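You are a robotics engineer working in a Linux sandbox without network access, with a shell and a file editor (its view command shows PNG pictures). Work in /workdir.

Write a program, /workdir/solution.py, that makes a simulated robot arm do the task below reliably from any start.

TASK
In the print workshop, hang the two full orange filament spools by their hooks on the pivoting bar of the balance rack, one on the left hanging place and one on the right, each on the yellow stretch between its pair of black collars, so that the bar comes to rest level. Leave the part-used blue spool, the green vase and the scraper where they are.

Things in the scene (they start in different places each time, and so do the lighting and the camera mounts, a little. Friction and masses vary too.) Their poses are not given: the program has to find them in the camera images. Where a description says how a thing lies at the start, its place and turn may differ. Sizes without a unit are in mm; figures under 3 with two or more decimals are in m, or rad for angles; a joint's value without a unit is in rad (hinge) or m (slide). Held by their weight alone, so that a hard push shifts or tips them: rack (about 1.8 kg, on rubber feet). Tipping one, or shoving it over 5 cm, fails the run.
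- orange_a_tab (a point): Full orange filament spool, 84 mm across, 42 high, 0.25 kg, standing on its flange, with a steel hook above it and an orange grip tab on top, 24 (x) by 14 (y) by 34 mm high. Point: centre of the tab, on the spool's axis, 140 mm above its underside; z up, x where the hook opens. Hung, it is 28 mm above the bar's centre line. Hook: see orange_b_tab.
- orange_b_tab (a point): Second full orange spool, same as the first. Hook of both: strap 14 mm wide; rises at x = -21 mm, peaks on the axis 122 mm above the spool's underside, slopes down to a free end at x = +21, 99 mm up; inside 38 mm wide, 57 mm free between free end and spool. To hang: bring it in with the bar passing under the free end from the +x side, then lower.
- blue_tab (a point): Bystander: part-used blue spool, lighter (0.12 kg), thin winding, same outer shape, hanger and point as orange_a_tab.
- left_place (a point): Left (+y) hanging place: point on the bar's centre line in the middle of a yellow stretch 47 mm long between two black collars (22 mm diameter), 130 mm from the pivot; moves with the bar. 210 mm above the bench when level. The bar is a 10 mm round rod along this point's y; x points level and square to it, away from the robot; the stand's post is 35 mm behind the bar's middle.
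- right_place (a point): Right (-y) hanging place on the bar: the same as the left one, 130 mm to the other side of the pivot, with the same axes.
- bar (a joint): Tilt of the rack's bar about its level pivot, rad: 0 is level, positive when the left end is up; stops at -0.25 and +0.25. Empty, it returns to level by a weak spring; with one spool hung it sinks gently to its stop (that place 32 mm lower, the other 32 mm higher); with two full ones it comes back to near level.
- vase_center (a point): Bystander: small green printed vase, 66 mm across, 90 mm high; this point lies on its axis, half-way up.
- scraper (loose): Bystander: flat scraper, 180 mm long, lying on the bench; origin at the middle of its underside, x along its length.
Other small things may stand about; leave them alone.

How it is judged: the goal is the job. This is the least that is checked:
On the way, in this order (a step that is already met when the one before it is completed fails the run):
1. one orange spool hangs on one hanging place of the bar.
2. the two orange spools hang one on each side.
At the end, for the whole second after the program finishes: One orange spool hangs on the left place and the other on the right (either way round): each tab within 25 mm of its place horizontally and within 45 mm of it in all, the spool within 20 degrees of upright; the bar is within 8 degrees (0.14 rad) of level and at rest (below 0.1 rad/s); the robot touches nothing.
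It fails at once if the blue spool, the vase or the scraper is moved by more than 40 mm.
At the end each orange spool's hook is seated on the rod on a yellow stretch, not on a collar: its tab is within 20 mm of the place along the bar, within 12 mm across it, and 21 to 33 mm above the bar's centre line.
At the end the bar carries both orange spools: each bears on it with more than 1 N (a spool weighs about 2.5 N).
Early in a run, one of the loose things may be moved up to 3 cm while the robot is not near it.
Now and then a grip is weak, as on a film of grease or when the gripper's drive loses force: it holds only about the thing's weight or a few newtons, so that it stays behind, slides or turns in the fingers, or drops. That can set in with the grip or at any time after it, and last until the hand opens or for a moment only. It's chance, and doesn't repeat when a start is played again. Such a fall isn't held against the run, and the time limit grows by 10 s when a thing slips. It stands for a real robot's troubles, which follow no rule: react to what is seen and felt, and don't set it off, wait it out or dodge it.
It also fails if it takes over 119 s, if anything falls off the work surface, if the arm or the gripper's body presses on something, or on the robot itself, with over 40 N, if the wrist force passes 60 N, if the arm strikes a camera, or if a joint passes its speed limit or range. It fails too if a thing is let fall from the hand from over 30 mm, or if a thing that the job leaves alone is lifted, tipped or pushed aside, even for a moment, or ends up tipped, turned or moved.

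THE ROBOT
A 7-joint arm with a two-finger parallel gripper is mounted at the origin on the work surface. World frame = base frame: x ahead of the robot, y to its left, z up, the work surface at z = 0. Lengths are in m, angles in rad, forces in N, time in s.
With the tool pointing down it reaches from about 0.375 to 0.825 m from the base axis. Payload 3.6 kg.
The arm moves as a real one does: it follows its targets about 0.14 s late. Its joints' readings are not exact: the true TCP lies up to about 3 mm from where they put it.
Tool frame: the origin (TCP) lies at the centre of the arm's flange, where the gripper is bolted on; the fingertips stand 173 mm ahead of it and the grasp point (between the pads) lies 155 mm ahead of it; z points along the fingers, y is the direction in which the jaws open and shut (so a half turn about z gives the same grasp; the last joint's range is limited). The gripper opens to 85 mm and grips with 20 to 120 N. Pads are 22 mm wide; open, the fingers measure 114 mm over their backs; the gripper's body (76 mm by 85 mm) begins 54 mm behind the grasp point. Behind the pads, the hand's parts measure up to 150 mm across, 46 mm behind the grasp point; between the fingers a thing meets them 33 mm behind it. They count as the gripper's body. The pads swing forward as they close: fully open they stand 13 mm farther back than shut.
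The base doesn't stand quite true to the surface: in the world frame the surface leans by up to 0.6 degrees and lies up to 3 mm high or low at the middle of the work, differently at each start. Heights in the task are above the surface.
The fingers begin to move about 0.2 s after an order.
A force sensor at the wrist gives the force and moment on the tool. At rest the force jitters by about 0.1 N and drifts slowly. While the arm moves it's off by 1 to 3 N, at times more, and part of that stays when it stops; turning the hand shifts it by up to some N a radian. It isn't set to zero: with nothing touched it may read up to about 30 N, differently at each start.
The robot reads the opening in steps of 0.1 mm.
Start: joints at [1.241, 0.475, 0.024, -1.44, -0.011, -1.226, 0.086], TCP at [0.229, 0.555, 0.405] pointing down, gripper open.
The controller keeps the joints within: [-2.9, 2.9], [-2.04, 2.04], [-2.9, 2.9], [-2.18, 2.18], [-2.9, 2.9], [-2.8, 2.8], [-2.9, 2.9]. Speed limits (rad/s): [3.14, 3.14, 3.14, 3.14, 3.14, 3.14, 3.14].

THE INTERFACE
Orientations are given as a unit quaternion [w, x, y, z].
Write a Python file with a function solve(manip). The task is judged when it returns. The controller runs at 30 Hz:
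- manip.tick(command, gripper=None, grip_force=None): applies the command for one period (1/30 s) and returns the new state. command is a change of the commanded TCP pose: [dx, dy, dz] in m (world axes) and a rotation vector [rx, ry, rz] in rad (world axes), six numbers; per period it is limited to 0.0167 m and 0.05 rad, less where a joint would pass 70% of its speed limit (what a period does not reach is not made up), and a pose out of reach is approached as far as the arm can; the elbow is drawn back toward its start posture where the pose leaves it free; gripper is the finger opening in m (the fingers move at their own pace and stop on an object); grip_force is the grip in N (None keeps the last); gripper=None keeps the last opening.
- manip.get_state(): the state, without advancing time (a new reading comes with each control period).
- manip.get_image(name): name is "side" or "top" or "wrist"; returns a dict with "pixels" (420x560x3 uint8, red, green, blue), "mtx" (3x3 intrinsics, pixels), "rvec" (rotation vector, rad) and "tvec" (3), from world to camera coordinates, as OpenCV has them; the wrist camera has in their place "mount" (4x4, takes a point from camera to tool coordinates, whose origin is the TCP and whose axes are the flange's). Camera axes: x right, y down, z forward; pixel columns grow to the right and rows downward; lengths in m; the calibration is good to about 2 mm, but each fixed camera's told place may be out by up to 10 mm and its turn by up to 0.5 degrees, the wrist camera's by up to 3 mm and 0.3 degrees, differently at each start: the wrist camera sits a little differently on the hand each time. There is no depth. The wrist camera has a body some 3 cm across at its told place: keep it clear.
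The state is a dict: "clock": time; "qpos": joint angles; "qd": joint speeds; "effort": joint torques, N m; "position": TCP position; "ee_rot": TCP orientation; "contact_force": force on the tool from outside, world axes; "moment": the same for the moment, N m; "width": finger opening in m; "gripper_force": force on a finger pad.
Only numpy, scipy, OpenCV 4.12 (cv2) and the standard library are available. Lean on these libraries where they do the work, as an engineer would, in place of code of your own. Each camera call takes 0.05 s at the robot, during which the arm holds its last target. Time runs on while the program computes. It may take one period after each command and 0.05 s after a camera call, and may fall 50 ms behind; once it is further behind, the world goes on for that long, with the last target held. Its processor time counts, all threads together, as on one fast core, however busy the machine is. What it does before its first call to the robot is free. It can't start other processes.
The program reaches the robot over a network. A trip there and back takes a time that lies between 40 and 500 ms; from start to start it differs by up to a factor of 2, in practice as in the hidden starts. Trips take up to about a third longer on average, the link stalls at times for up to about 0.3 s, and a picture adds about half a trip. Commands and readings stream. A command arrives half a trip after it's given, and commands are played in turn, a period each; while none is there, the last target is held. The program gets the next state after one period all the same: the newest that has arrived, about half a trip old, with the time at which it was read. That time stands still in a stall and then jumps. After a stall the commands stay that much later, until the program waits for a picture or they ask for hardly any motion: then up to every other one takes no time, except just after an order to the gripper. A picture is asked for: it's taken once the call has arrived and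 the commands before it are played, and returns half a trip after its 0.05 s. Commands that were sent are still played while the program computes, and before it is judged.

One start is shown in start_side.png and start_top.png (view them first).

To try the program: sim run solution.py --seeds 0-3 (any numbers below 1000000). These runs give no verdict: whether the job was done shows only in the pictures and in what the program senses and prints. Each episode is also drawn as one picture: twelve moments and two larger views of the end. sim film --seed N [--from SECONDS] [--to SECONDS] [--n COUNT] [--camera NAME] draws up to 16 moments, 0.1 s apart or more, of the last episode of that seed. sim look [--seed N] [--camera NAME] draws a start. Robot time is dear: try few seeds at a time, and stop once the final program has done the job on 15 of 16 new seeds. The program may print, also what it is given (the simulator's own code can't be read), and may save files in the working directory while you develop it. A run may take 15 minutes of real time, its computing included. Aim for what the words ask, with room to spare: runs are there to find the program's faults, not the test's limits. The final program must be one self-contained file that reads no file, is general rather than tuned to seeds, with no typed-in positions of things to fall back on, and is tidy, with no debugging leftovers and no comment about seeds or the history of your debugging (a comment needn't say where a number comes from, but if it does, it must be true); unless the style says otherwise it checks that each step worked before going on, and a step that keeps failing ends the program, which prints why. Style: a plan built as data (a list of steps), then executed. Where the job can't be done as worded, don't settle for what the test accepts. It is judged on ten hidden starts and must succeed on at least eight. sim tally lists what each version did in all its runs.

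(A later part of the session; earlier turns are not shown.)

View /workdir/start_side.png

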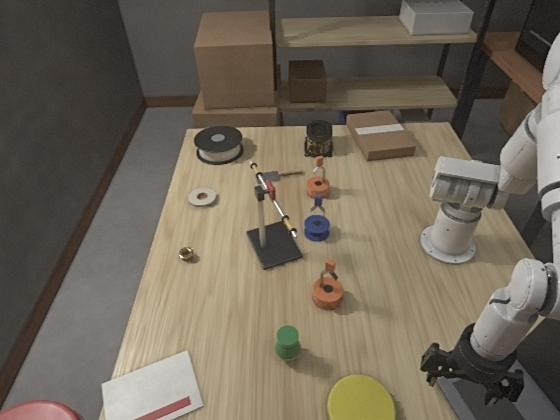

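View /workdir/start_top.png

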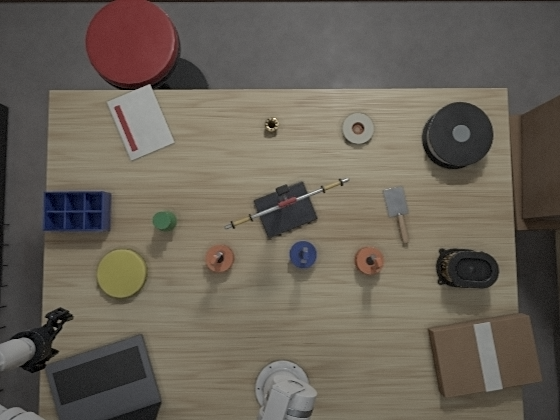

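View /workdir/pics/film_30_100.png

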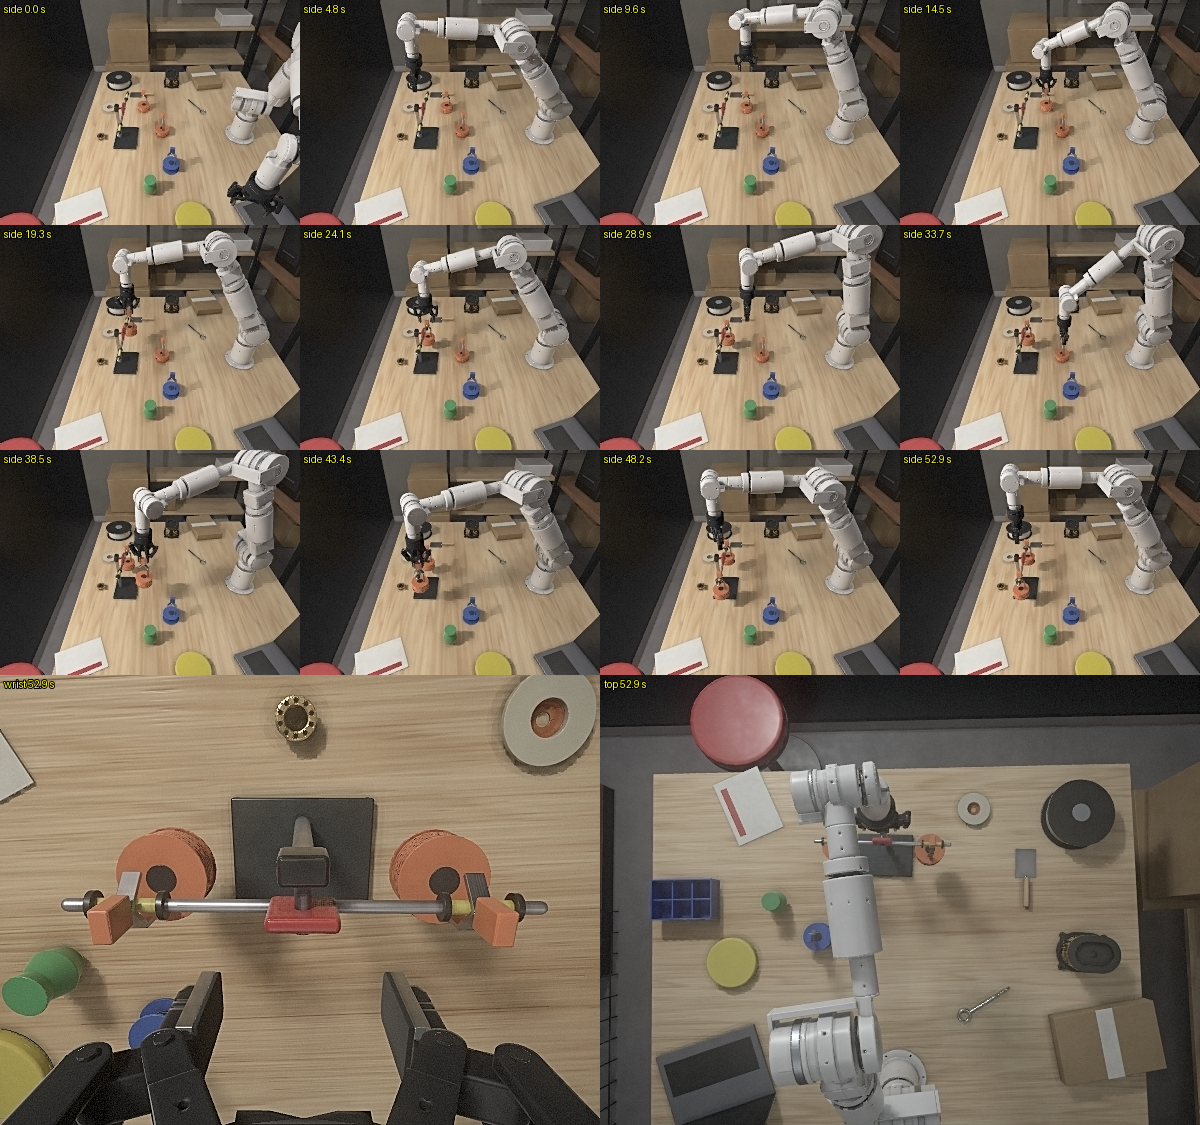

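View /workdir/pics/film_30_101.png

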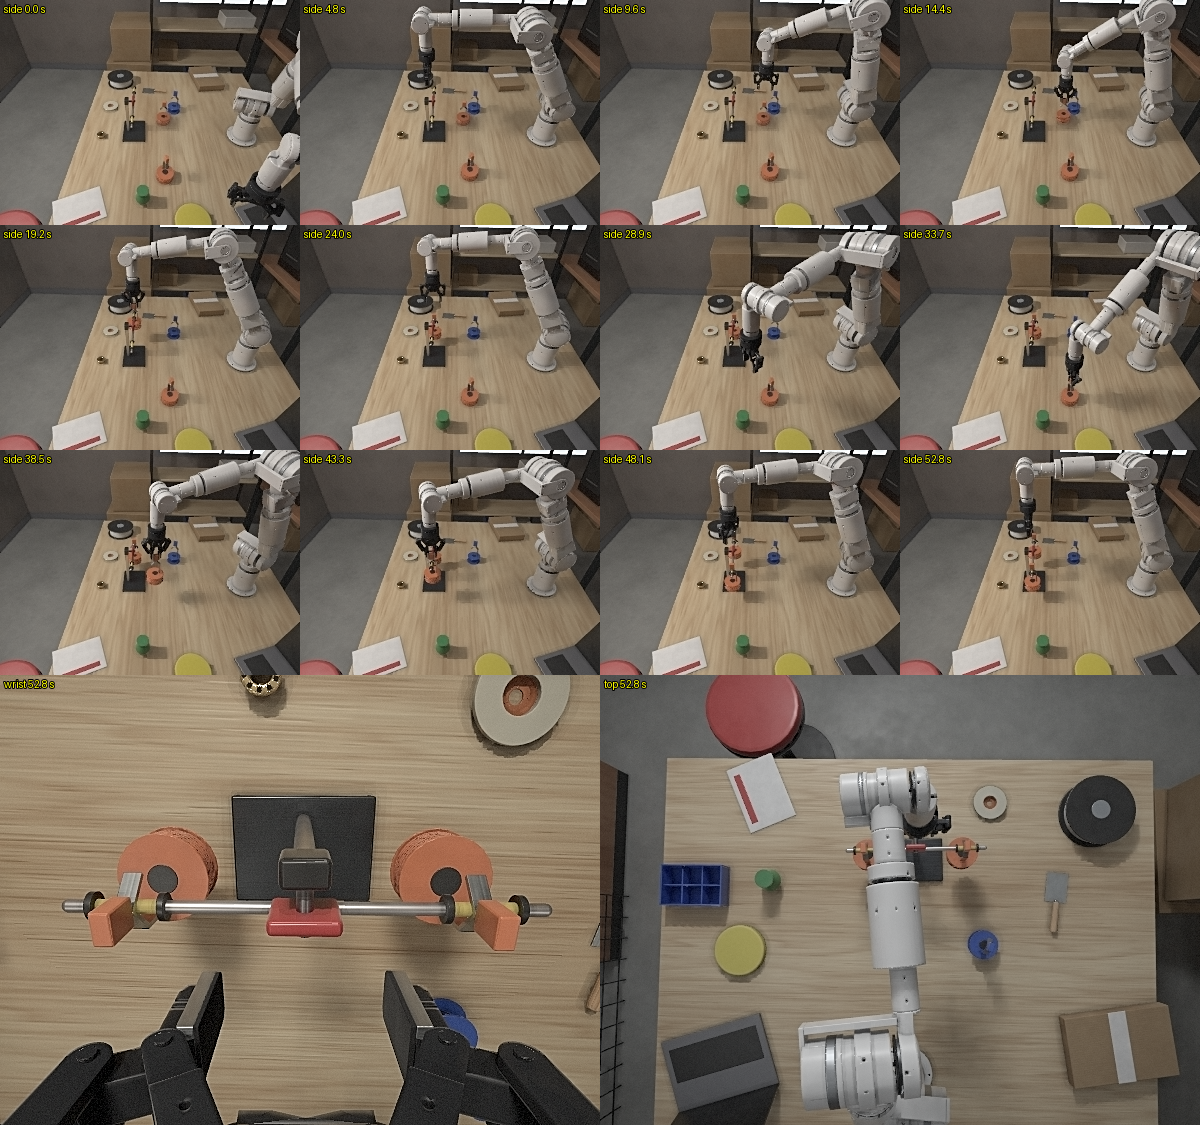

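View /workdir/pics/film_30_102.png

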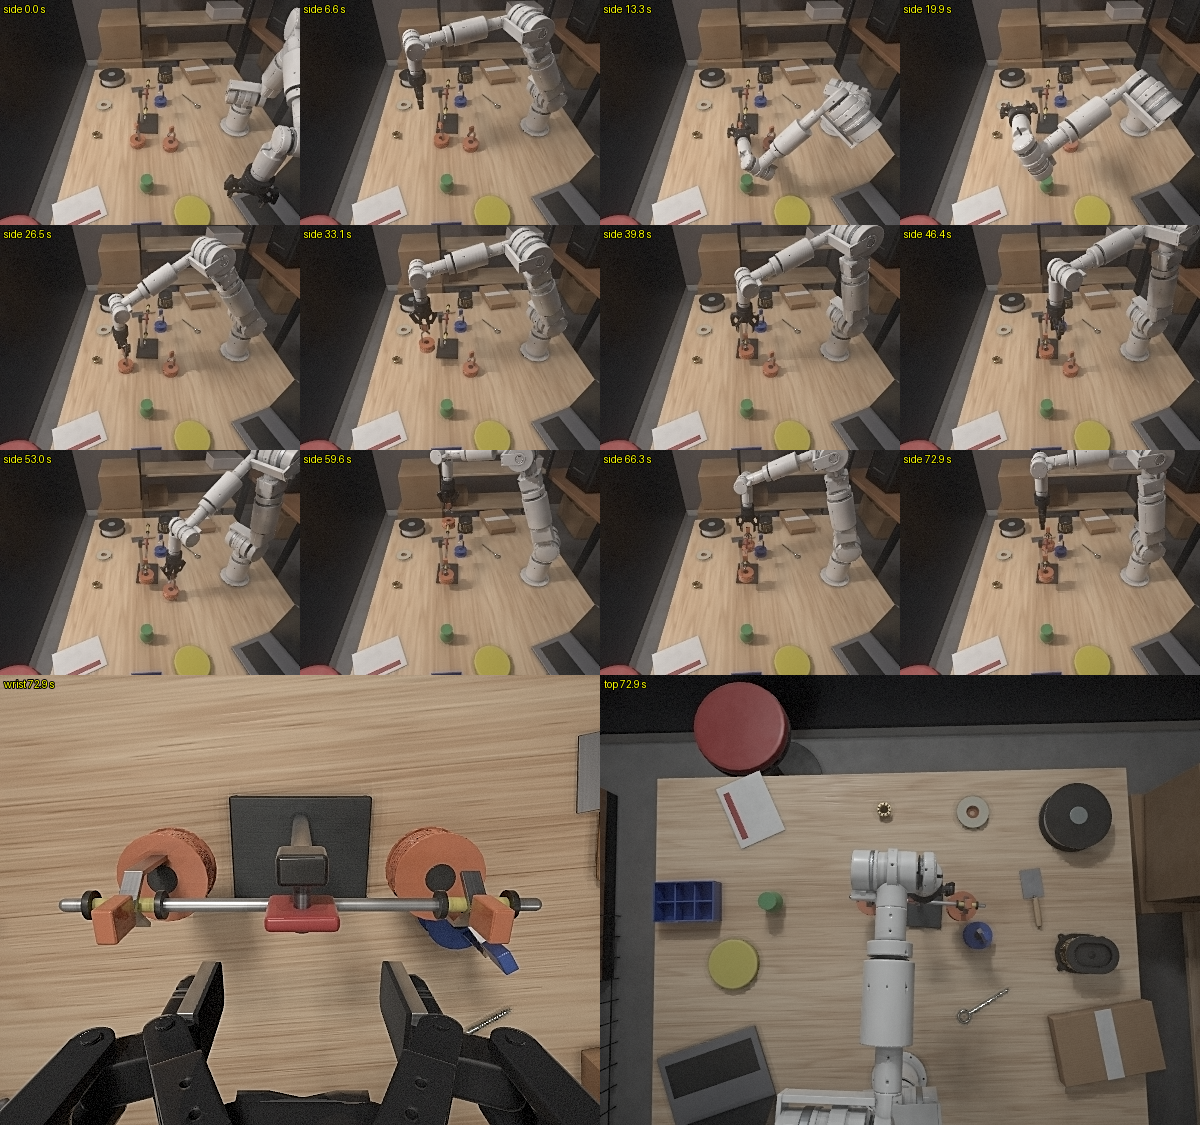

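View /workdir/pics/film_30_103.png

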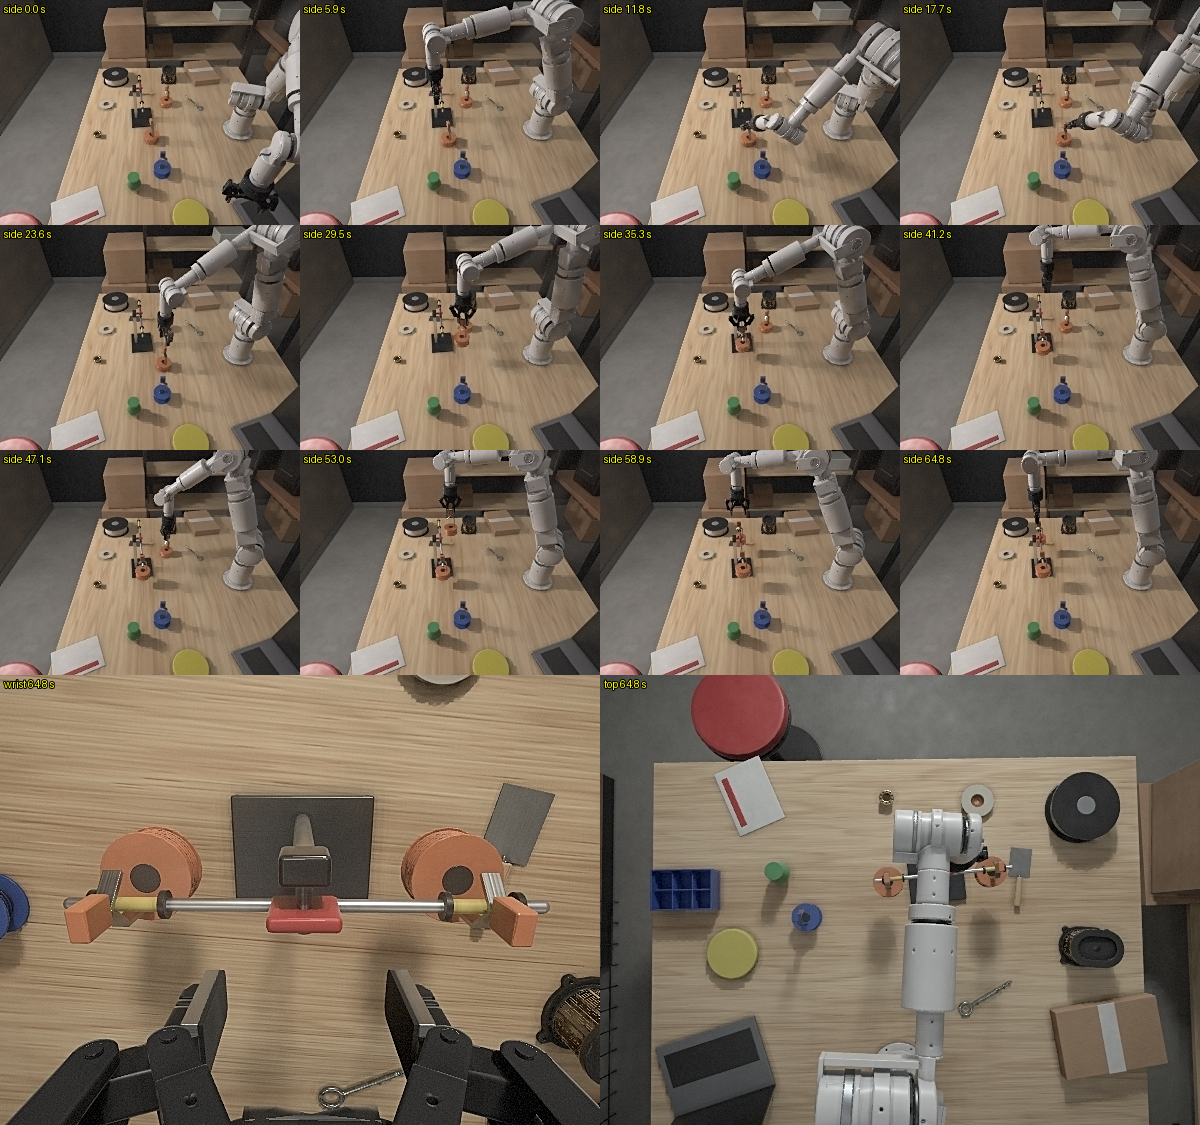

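```bash
cd /workdir && sim film --seed 102 --from 7 --to 24 --n 12 --camera side; sim film --seed 103 --from 7 --to 21 --n 12 --camera side; sim film --seed 102 --from 7 --to 24 --n 12 --camera top
```

```text
picture: /workdir/pics/part_3_102.png
picture: /workdir/pics/part_4_103.png
picture: /workdir/pics/part_5_102.png
```

View /workdir/pics/part_3_102.png

View /workdir/pics/part_4_103.png

View /workdir/pics/part_5_102.png

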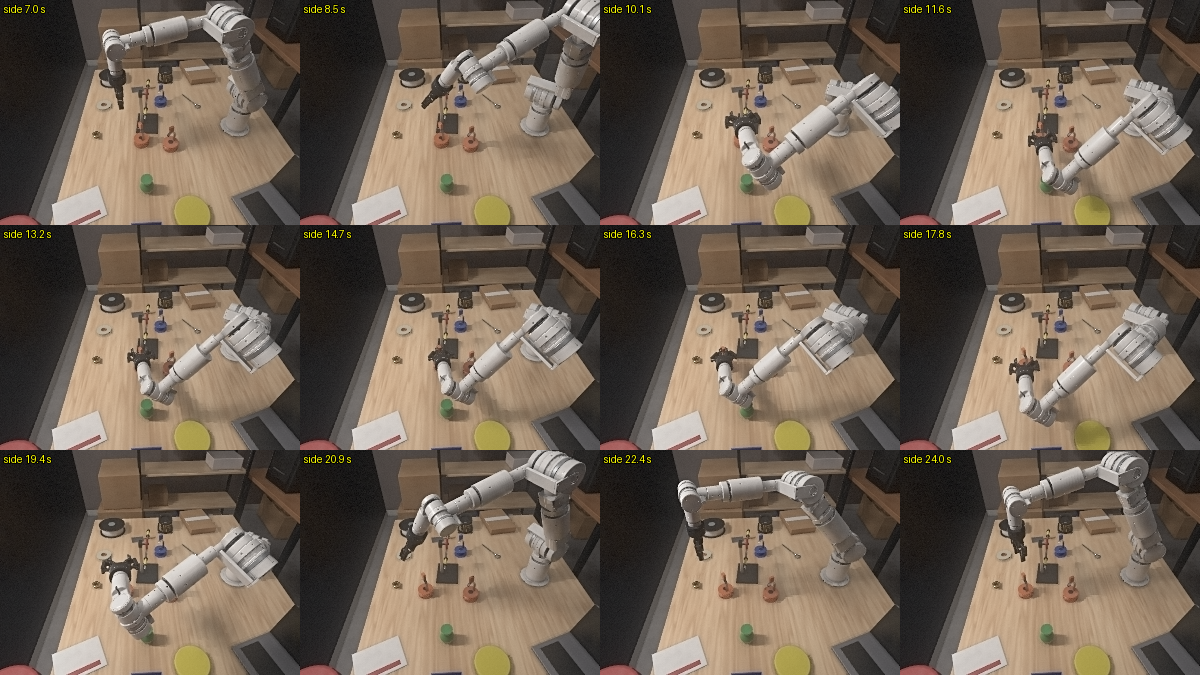

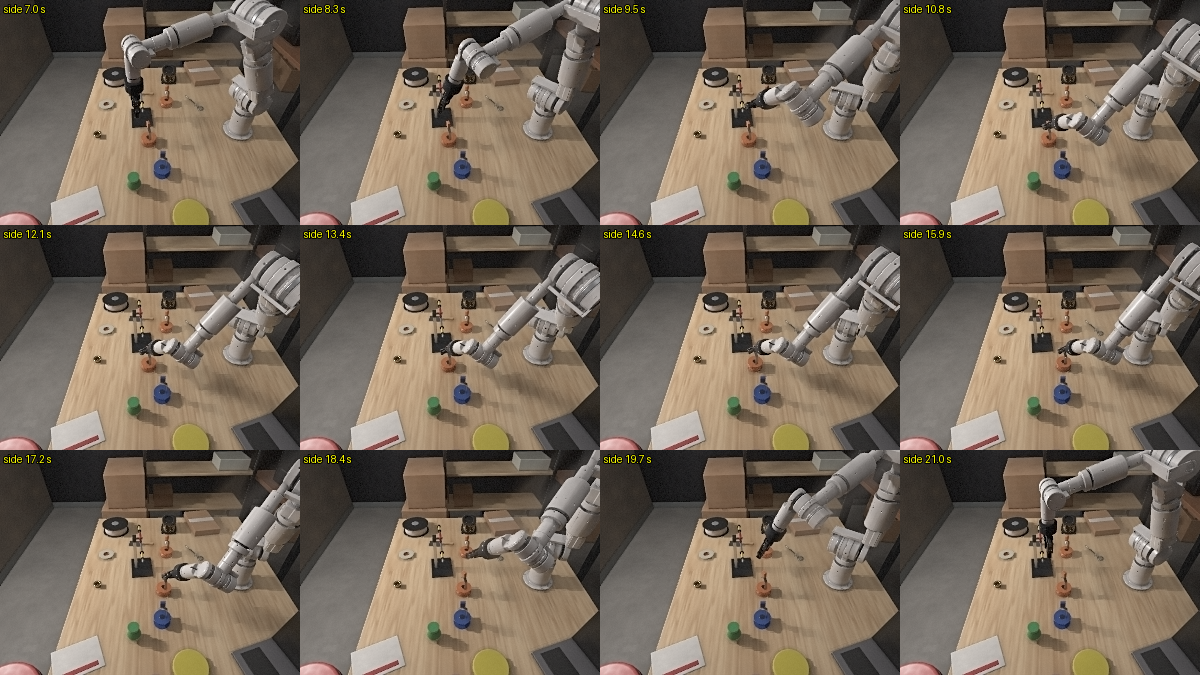

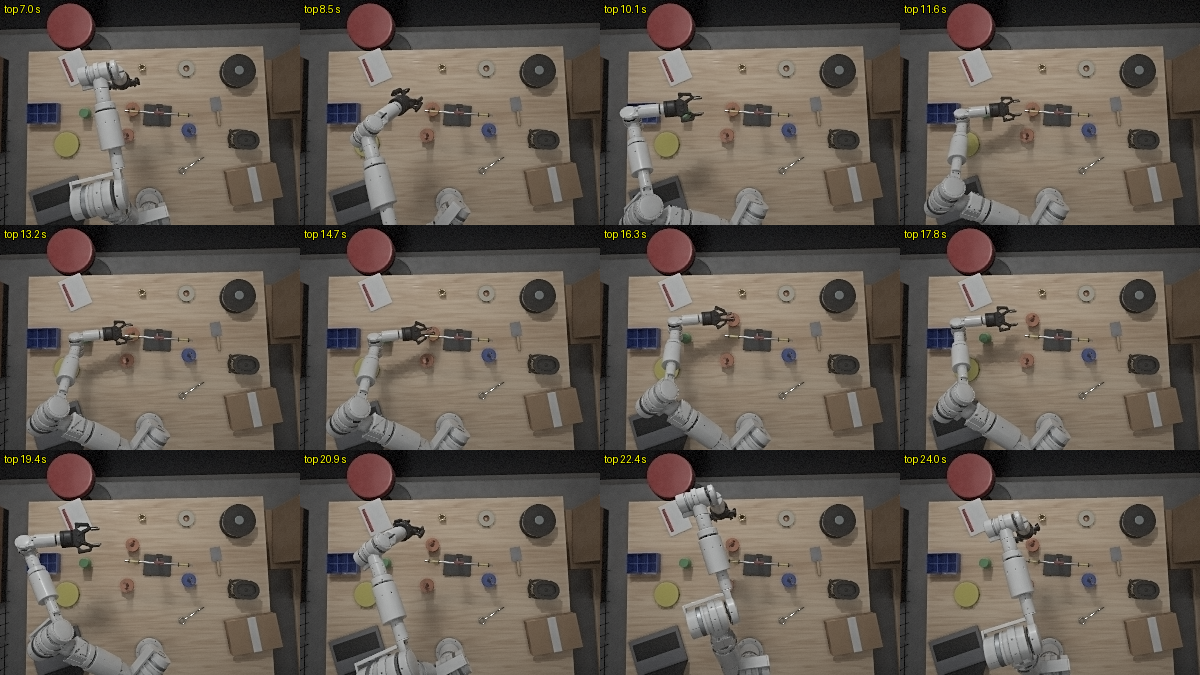

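```bash
cd /workdir && cat dev/mk.py; cat > dev/short.py <<'EOF'
_sync=Arm.synchronise
def _s(self):
    if self.flange is not None:
        m=self.measured_flange()
        d=transform(m,GRASP_Z*UP)-transform(self.flange,GRASP_Z*UP)
        print('sync',round(self.state['clock'],1),np.round(d*1000,1),round(Rotation.from_matrix(m[:3,:3]@self.flange[:3,:3].T).magnitude(),3),np.round(self.pose,2),np.round(self.state['qpos'],2))
    _sync(self)
Arm.synchronise=_s
def _stop(job):
    if job.arm.state['clock']>15: raise SystemExit
def stop(job):
    if job.arm.state['clock']>15:
        global MAX_FAILURES
        MAX_FAILURES=1
        raise StepFailed('dev stop')
HANG_ONE.insert(4,stop)
EOF
python3 dev/mk.py dev/short.py && sim run dev/run.py --seeds 102-103
```

```text
# builds dev/run.py = solution + logging wrapper (+ optional extra file)
import sys
src=open('solution.py').read()
extra=open(sys.argv[1]).read() if len(sys.argv)>1 else ''
open('dev/run.py','w').write(src+'''
import pickle,time,os
np.set_printoptions(precision=4,suppress=True,linewidth=170)
LOG=dict(states=[],views=[],fits=[],steps=[]); CUR=['']
_vi=View.__init__
def _init(self,image,T,blind=()):
    _vi(self,image,T,blind); self.idx=len(LOG['views']); LOG['views'].append((CUR[0],image,T,list(blind)))
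View.__init__=_init
_fit=fit
def fit(view,model,start,spread,hiders=(),blurs=(4.0,1.2)):
    f=_fit(view,model,start,spread,hiders,blurs)
    if blurs: LOG['fits'].append((view.idx,model.colour,np.array(start),f.pose.copy(),float(f.match),float(f.score),list(spread),list(hiders),blurs))
    return f
_ex=execute
def execute(job,steps,failures):
    def w(step):
        def g(job):
            CUR[0]=step.__name__; t=job.arm.state['clock']; LOG['steps'].append((t,CUR[0]))
            step(job); n=CUR[0]; sc=job.scene; x=''
            if n=='measure_rack': x=f"rack {sc.rack} "+' '.join(f"{s}:{1000*transform(np.linalg.inv(bar_frame(sc.rack)),seat_of(p)).round(4)} rp{p[4:].round(2)}" for s,p in sc.hung.items())
            if n in('inspect','aim','plan_righting'): x=f"{job.spool} ev {job.evidence:.0f}"
            if n=='plan_hang': x=f"{job.hang} turn {job.grasp.turn:.2f}"
            if n=='plan_slide': x=f"{job.grasp} {job.slide}"
            if n=='plan_righting': x+=f" {job.righting[0]} -> {job.righting[-1]}"
            if n=='grip': x=f"w {job.arm.state['width']:.4f} f {job.arm.state['gripper_force']:.1f}"
            if n in('lift','line_up','thread'): x=f"inhand {(1000*job.in_hand[:3,3]).round(1)} ypr {job.spool[3:].round(3)}"+(f" rack {sc.rack[:2]}" if n=='line_up' else '')
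            if x: print(f"{t:5.1f} {n} {x}")
        g.__name__=step.__name__; return g
    return _ex(job,[W.setdefault(s,w(s)) for s in steps],failures)
W={}
_tick=Arm.tick
def _t(self,*a,**k):
    try: _tick(self,*a,**k)
    finally: LOG['states'].append((CUR[0],self.state,self.pose.copy()))
Arm.tick=_t
_solve=solve
def solve(manip):
    try: _solve(manip)
    finally:
        name=f"dev/d/r{int(time.time()*1000)%10**9}_{int(abs(manip.get_state()['contact_force'][0])*1e4)}.pkl"
        pickle.dump(LOG,open(name,'wb')); print('log',name)
'''+extra)
seed 102: ran (26.51 s, 1.16 s of it while the program computed)
  peaks (forces smoothed over 0.04 s; joint_speed as a share of its limit): {'wrist_N': 2.83, 'joint_speed': 0.69}
  printed:
    sync 4.6 [ 1.8 -0.6  3.9] 0.007 [ 0.55 -0.06  0.36 -0.07  0.  ] [ 0.16  0.39 -0.27 -1.32  0.1  -1.44 -0.04]
      0.0 measure_rack rack [ 0.5241 -0.0649  0.2052 -0.0861  0.0003] 
    sync 6.6 [ 0.9 -0.3 -0.5] 0.001 [0.65 0.1  0.31 0.15 0.  ] [ 0.24  0.57 -0.04 -1.13  0.02 -1.44  0.06]
      4.6 inspect [ 0.5679  0.0876  0.1406 -1.077  -0.0062  0.0035] ev 261
    6.6 s, plan_hang: no free way to grip and hang the spool where it stands
      6.6 plan_slide Grasp(pose=array([ 0.5679,  0.0876,  0.1406, -1.4697,  1.3   ]), turn=np.float64(5.8904862254808625), widths=(0.011, 0.03), force=50.0) [0.085 0.    0.    0.    0.   ]
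    sync 11.8 [ 2.1 -4.7 -0.5] 0.012 [ 0.56  0.15  0.16 -1.47  1.3 ] [ 0.96  1.11 -0.46 -1.41 -0.64 -1.48  2.38]
     11.8 grip w 0.0185 f 49.5
    sync 22.3 [-2.5  8.2  0. ] 0.009 [0.74 0.1  0.31 0.13 0.  ] [ 0.1   0.75  0.27 -0.81 -0.17 -1.6   0.15]
     19.4 inspect [ 0.6541  0.0924  0.1396 -1.0721 -0.0069  0.0041] ev 245
     22.3 plan_hang Hang(side=1, facing=3.141592653589793, standoff=0.1, endwise=False) turn 1.57
    sync 25.0 [ 0.2 -4.9 -0.8] 0.007 [0.65 0.09 0.2  0.5  0.  ] [ 0.11  0.61  0.15 -1.34 -0.09 -1.2  -0.22]
     24.2 aim [ 0.6524  0.0886  0.137  -1.0125 -0.0054  0.0057] ev 532
    25.0 s, stop: dev stop
    Giving up: step 'stop' keeps failing: dev stop
    log dev/d/r217222276_121517.pkl
seed 103: ran (26.86 s, 0.75 s of it while the program computed)
  peaks (forces smoothed over 0.04 s; joint_speed as a share of its limit): {'wrist_N': 2.7, 'joint_speed': 0.7}
  printed:
    sync 4.5 [1.5 0.  3.4] 0.007 [ 0.59 -0.11  0.36  0.09  0.  ] [ 0.03  0.47 -0.22 -1.19  0.1  -1.48 -0.26]
      0.0 measure_rack rack [ 0.5682 -0.1249  0.208   0.0931 -0.0003] 
    sync 6.8 [-0.8 -0.2  0.3] 0.001 [0.58 0.16 0.31 0.14 0.  ] [ 0.37  0.46 -0.05 -1.32  0.02 -1.37  0.18]
      4.5 inspect [ 0.5294  0.0757  0.1409 -1.1417 -0.0047 -0.0006] ev 229
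    6.8 s, plan_hang: no free way to grip and hang the spool where it stands
      6.8 plan_slide Grasp(pose=array([ 0.5294,  0.0757,  0.1409, -1.1417,  0.8   ]), turn=np.float64(0.0), widths=(0.011, 0.03), force=50.0) [-0.085  0.     0.     0.     0.   ]
    sync 10.9 [ 0.2 -1.1  0.5] 0.003 [ 0.51  0.11  0.18 -1.14  0.8 ] [ 0.97  0.62 -0.4  -1.87 -0.68 -0.99  2.24]
    13.4 s, grip: it feels weak, gripping again
     10.9 grip w 0.0132 f 51.7
    sync 22.9 [-2.4  5.1  0.1] 0.041 [0.53 0.09 0.31 0.17 0.  ] [ 0.39  0.33 -0.16 -1.51  0.04 -1.28  0.09]
     20.1 inspect [ 0.4466  0.0749  0.1412 -1.1801 -0.0064 -0.0044] ev 203
     22.9 plan_hang Hang(side=1, facing=0.0, standoff=0.1, endwise=False) turn 1.57
    sync 25.4 [ 0.  -0.2 -0.2] 0.001 [0.45 0.07 0.21 0.39 0.  ] [ 0.37  0.27 -0.12 -1.88  0.04 -0.99 -0.16]
     24.6 aim [ 0.4452  0.0752  0.1396 -1.134  -0.0041 -0.0018] ev 487
    25.4 s, stop: dev stop
    Giving up: step 'stop' keeps failing: dev stop
    log dev/d/r217221654_21131.pkl
seed 102 drawn, picture: /workdir/pics/film_32_102.png
seed 103 drawn, picture: /workdir/pics/film_32_103.png
2 run
```

```bash
cd /workdir && sim run solution.py --seeds 104-107
```

```text
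seed 104: ran (54.41 s, 1.57 s of it while the program computed)
  peaks (forces smoothed over 0.04 s; joint_speed as a share of its limit): {'wrist_N': 6.07, 'joint_speed': 0.41}
  printed:
    Both spools hang (left -3 mm, right +1 mm along the bar), 0.2 degrees off level.
seed 105: ran (53.76 s, 1.62 s of it while the program computed)
  peaks (forces smoothed over 0.04 s; joint_speed as a share of its limit): {'wrist_N': 3.49, 'joint_speed': 0.41}
  printed:
    Both spools hang (left +11 mm, right -2 mm along the bar), -0.9 degrees off level.
seed 106: ran (55.81 s, 1.69 s of it while the program computed)
  peaks (forces smoothed over 0.04 s; joint_speed as a share of its limit): {'wrist_N': 13.01, 'joint_speed': 0.44}
  printed:
    Both spools hang (left -11 mm, right +2 mm along the bar), 0.3 degrees off level.
seed 107: ran (54.4 s, 1.53 s of it while the program computed)
  peaks (forces smoothed over 0.04 s; joint_speed as a share of its limit): {'wrist_N': 7.95, 'joint_speed': 0.4}
  printed:
    Both spools hang (left +9 mm, right -15 mm along the bar), -0.0 degrees off level.
seed 104 drawn, picture: /workdir/pics/film_36_104.png
seed 105 drawn, picture: /workdir/pics/film_36_105.png
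seed 106 drawn, picture: /workdir/pics/film_36_106.png
seed 107 drawn, picture: /workdir/pics/film_36_107.png
4 run
```

View /workdir/pics/film_36_104.png

View /workdir/pics/film_36_105.png

View /workdir/pics/film_36_106.png

View /workdir/pics/film_36_107.png

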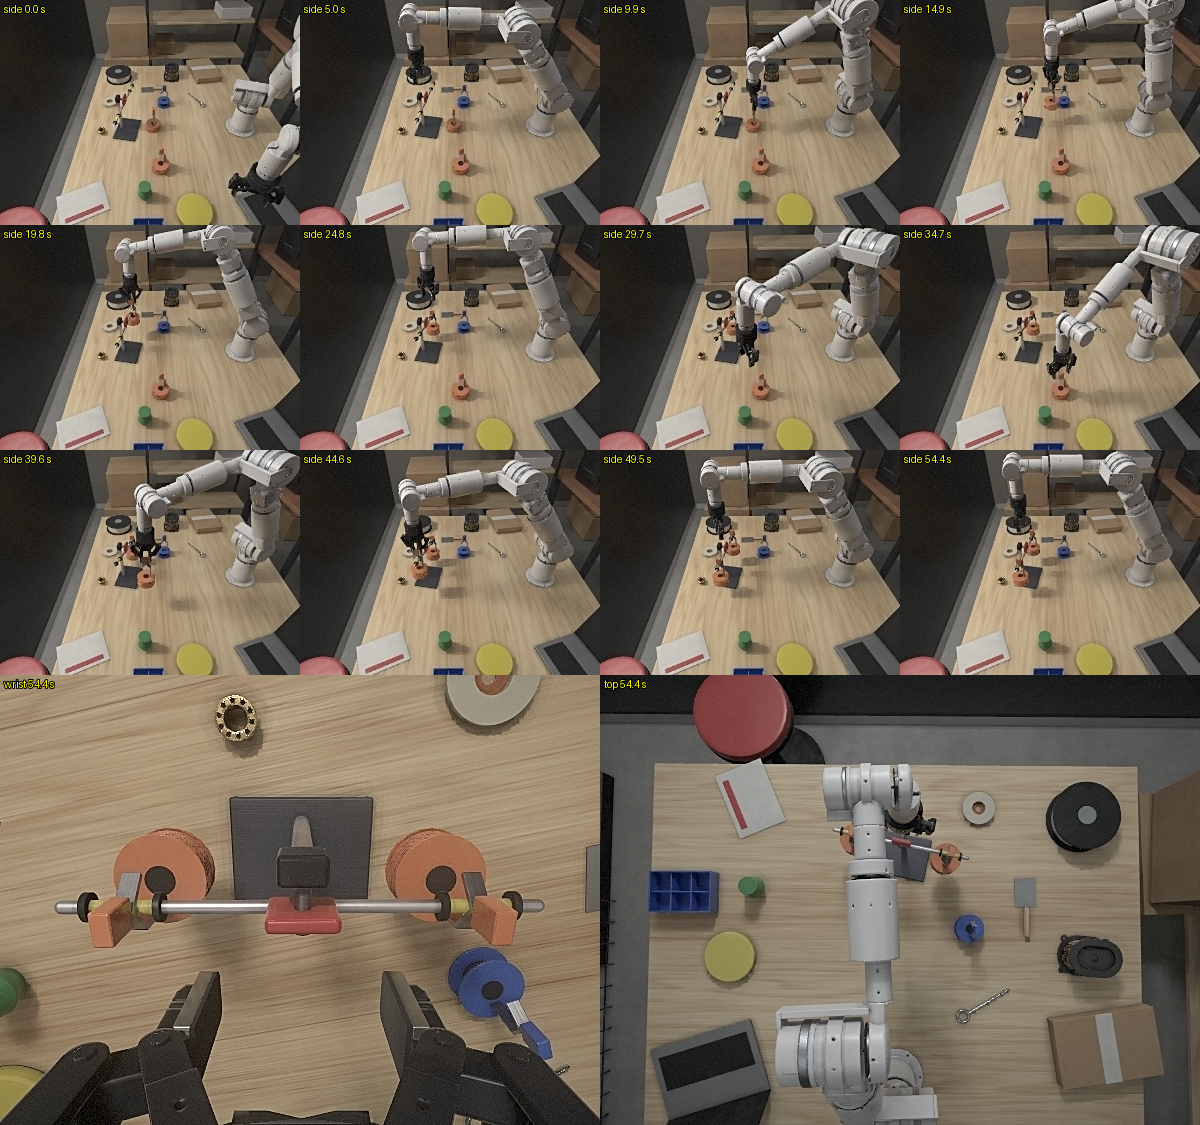

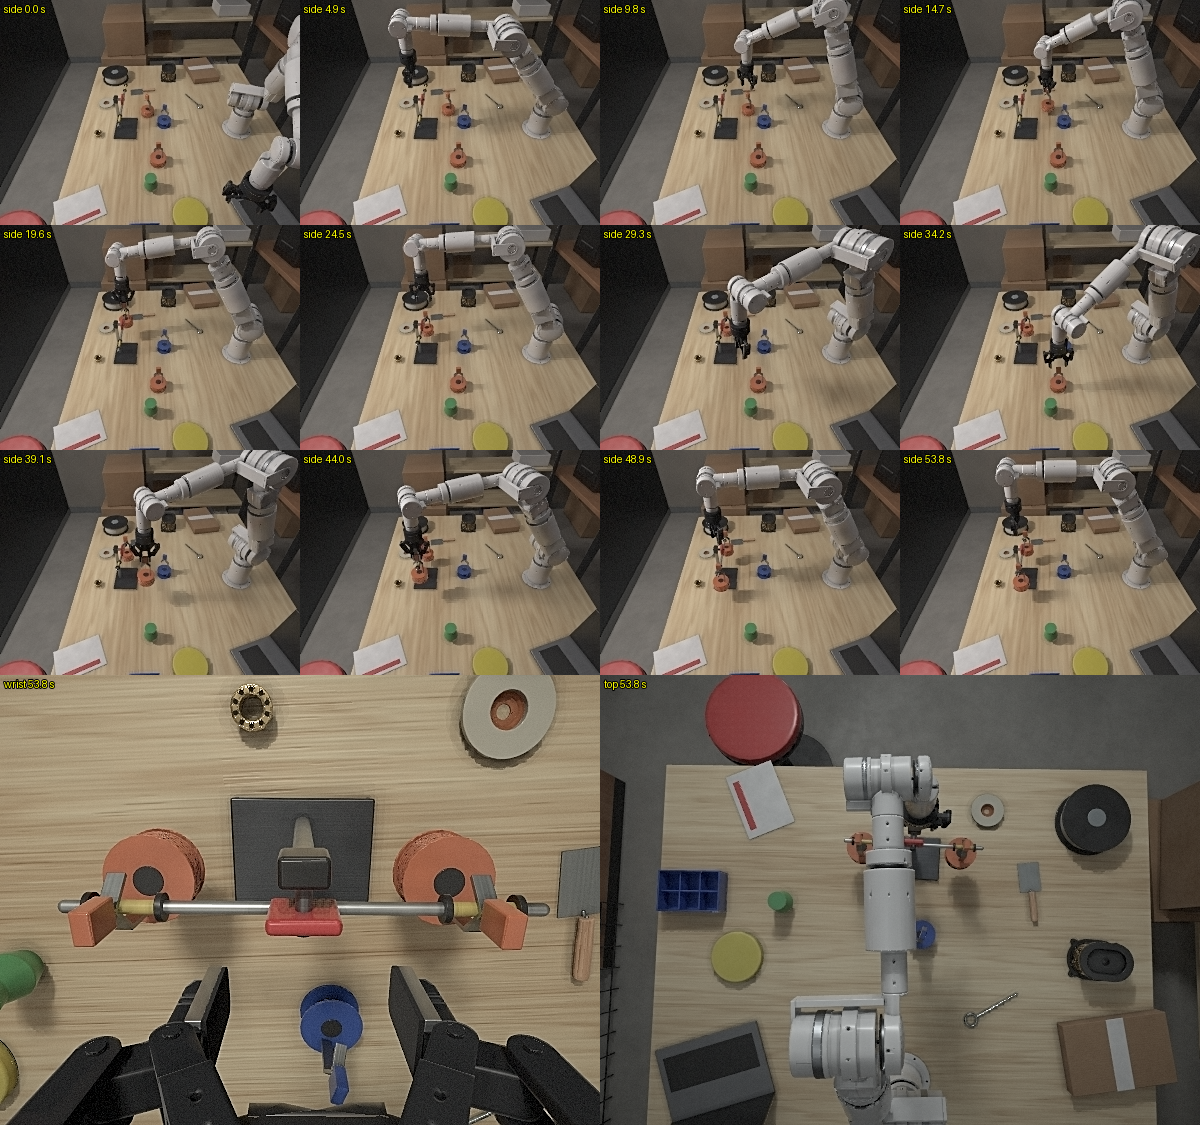

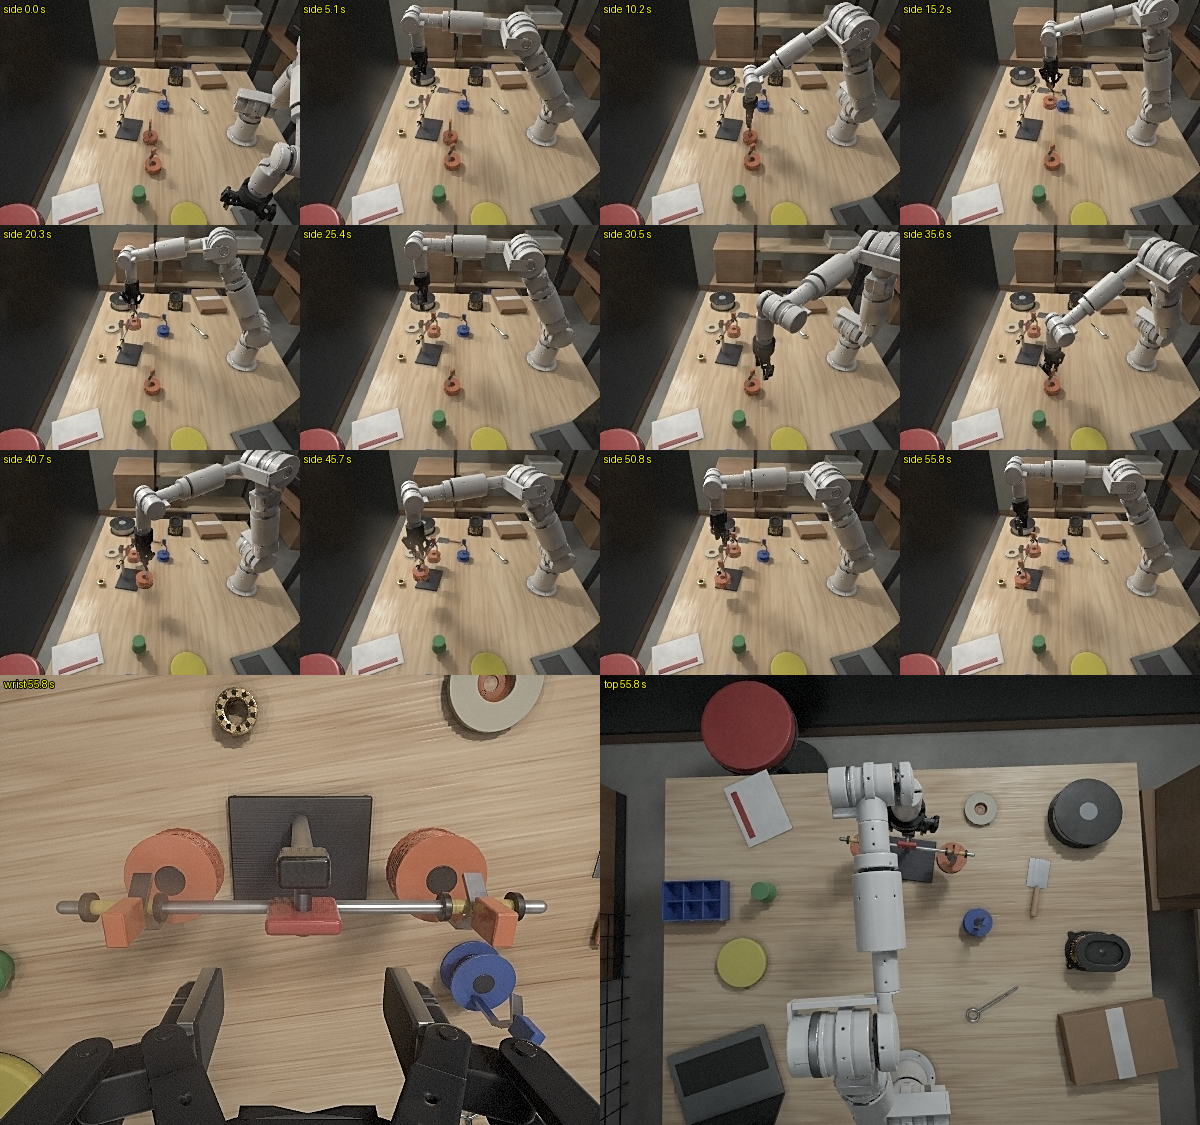

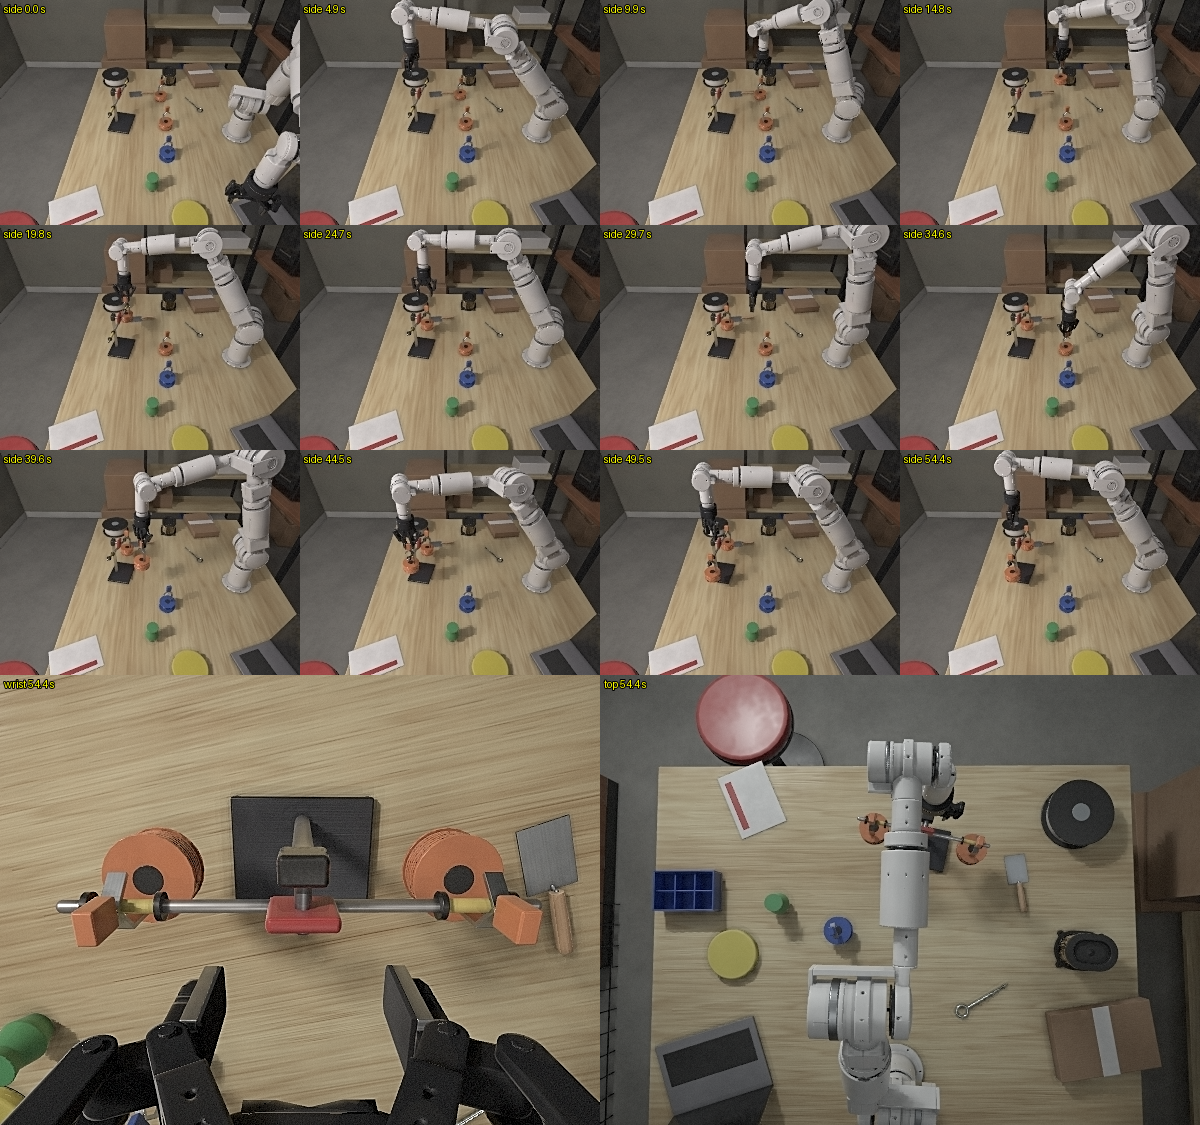

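```bash
cd /workdir && python3 dev/mk.py && sim run dev/run.py --seeds 105-106
```

```text
seed 105: ran (53.91 s, 1.66 s of it while the program computed)
  peaks (forces smoothed over 0.04 s; joint_speed as a share of its limit): {'wrist_N': 3.41, 'joint_speed': 0.4}
  printed:
      0.0 measure_rack rack [ 0.6665 -0.0244  0.2111 -0.0334 -0.0006] 
      4.5 inspect [ 0.531  -0.1703  0.146  -0.6944 -0.0061  0.0093] ev 268
      6.6 plan_hang Hang(side=-1, facing=0.0, standoff=0.1, endwise=False) turn 1.57
      9.3 aim [ 0.5317 -0.1652  0.1455 -0.7305 -0.0099  0.0064] ev 568
     10.2 grip w 0.0231 f 53.2
     12.6 lift inhand [  1.1   2.6 158.5] ypr [-0.743 -0.019  0.013]
     16.3 line_up inhand [  1.2   2.8 157.7] ypr [-0.014 -0.021  0.014] rack [ 0.666  -0.0194]
     17.5 thread inhand [  0.4   2.9 160. ] ypr [-0.019 -0.019  0.014]
     24.3 measure_rack rack [ 0.666  -0.0263  0.2103 -0.0383  0.25  ] -1:[   0.  -131.5    0.4] rp[0.06 0.02]
     27.3 inspect [0.4837 0.2135 0.1417 0.1441 0.0048 0.0036] ev 221
     29.7 plan_hang Hang(side=1, facing=0.0, standoff=0.1, endwise=False) turn 1.57
     32.6 aim [ 0.4833  0.2183  0.1422  0.0977 -0.0015  0.0106] ev 509
     33.5 grip w 0.0231 f 53.7
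     35.6 lift inhand [  0.3   2.8 158.6] ypr [ 0.115 -0.006  0.014]
     39.3 line_up inhand [  0.5   2.8 158.2] ypr [-0.011 -0.008  0.014] rack [ 0.6702 -0.0203]
     40.6 thread inhand [  0.2   3.  157.9] ypr [-0.008 -0.005  0.015]
     47.3 measure_rack rack [ 0.6653 -0.0236  0.2106 -0.0301 -0.0149] 1:[  0.4 138.9   0.1] rp[-0.01  0.01] -1:[   0.6 -130.8   -0. ] rp[-0.    0.01]
    Both spools hang (left +10 mm, right -2 mm along the bar), -1.1 degrees off level.
    log dev/d/r217390257_70754.pkl
seed 106: ran (55.92 s, 1.77 s of it while the program computed)
  peaks (forces smoothed over 0.04 s; joint_speed as a share of its limit): {'wrist_N': 11.09, 'joint_speed': 0.44}
  printed:
      0.0 measure_rack rack [ 0.6619 -0.0167  0.2114 -0.1415  0.0005] 
      4.7 inspect [ 0.5379  0.0551  0.1426 -1.6261 -0.0027  0.0064] ev 166
      6.5 plan_hang Hang(side=-1, facing=0.0, standoff=0.1, endwise=False) turn 1.57
      8.2 aim [ 0.5376  0.0545  0.1428 -1.6545 -0.0031  0.0064] ev 377
      9.0 grip w 0.0231 f 52.4
     11.1 lift inhand [  0.6  -0.1 159.2] ypr [-1.676 -0.006  0.003]
     15.5 line_up inhand [  0.7   0.1 159. ] ypr [-0.18  -0.009  0.008] rack [ 0.6589 -0.0188]
     16.7 thread inhand [  0.1   0.2 160. ] ypr [-0.141 -0.008  0.009]
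     23.3 measure_rack rack [ 0.6625 -0.0198  0.211  -0.1477  0.25  ] -1:[   0.2 -128.    -0.5] rp[0.08 0.  ]
     26.3 inspect [ 0.5208  0.2214  0.1438 -2.3154 -0.0055 -0.0013] ev 372
     30.4 plan_hang Hang(side=1, facing=0.0, standoff=0.1, endwise=False) turn 1.57
     33.0 aim [ 0.5207  0.2175  0.144  -2.4232 -0.0059  0.0054] ev 606
     33.9 grip w 0.0231 f 53.3
     36.0 lift inhand [ -1.1  -0.7 161. ] ypr [-2.456 -0.002  0.   ]
     41.5 line_up inhand [ -1.3   0.1 160.8] ypr [-0.158 -0.007  0.008] rack [ 0.6623 -0.017 ]
     42.8 thread inhand [ -1.6   0.3 161.3] ypr [-0.166 -0.007  0.01 ]
     49.4 measure_rack rack [ 0.6613 -0.0175  0.2103 -0.1455  0.0109] 1:[ -0.  117.2   0.1] rp[ 0.01 -0.  ] -1:[   0.8 -127.7   -0. ] rp[0.02 0.  ]
    Both spools hang (left -12 mm, right +2 mm along the bar), 0.4 degrees off level.
    log dev/d/r217391147_27701.pkl
seed 105 drawn, picture: /workdir/pics/film_38_105.png
seed 106 drawn, picture: /workdir/pics/film_38_106.png
2 run
```

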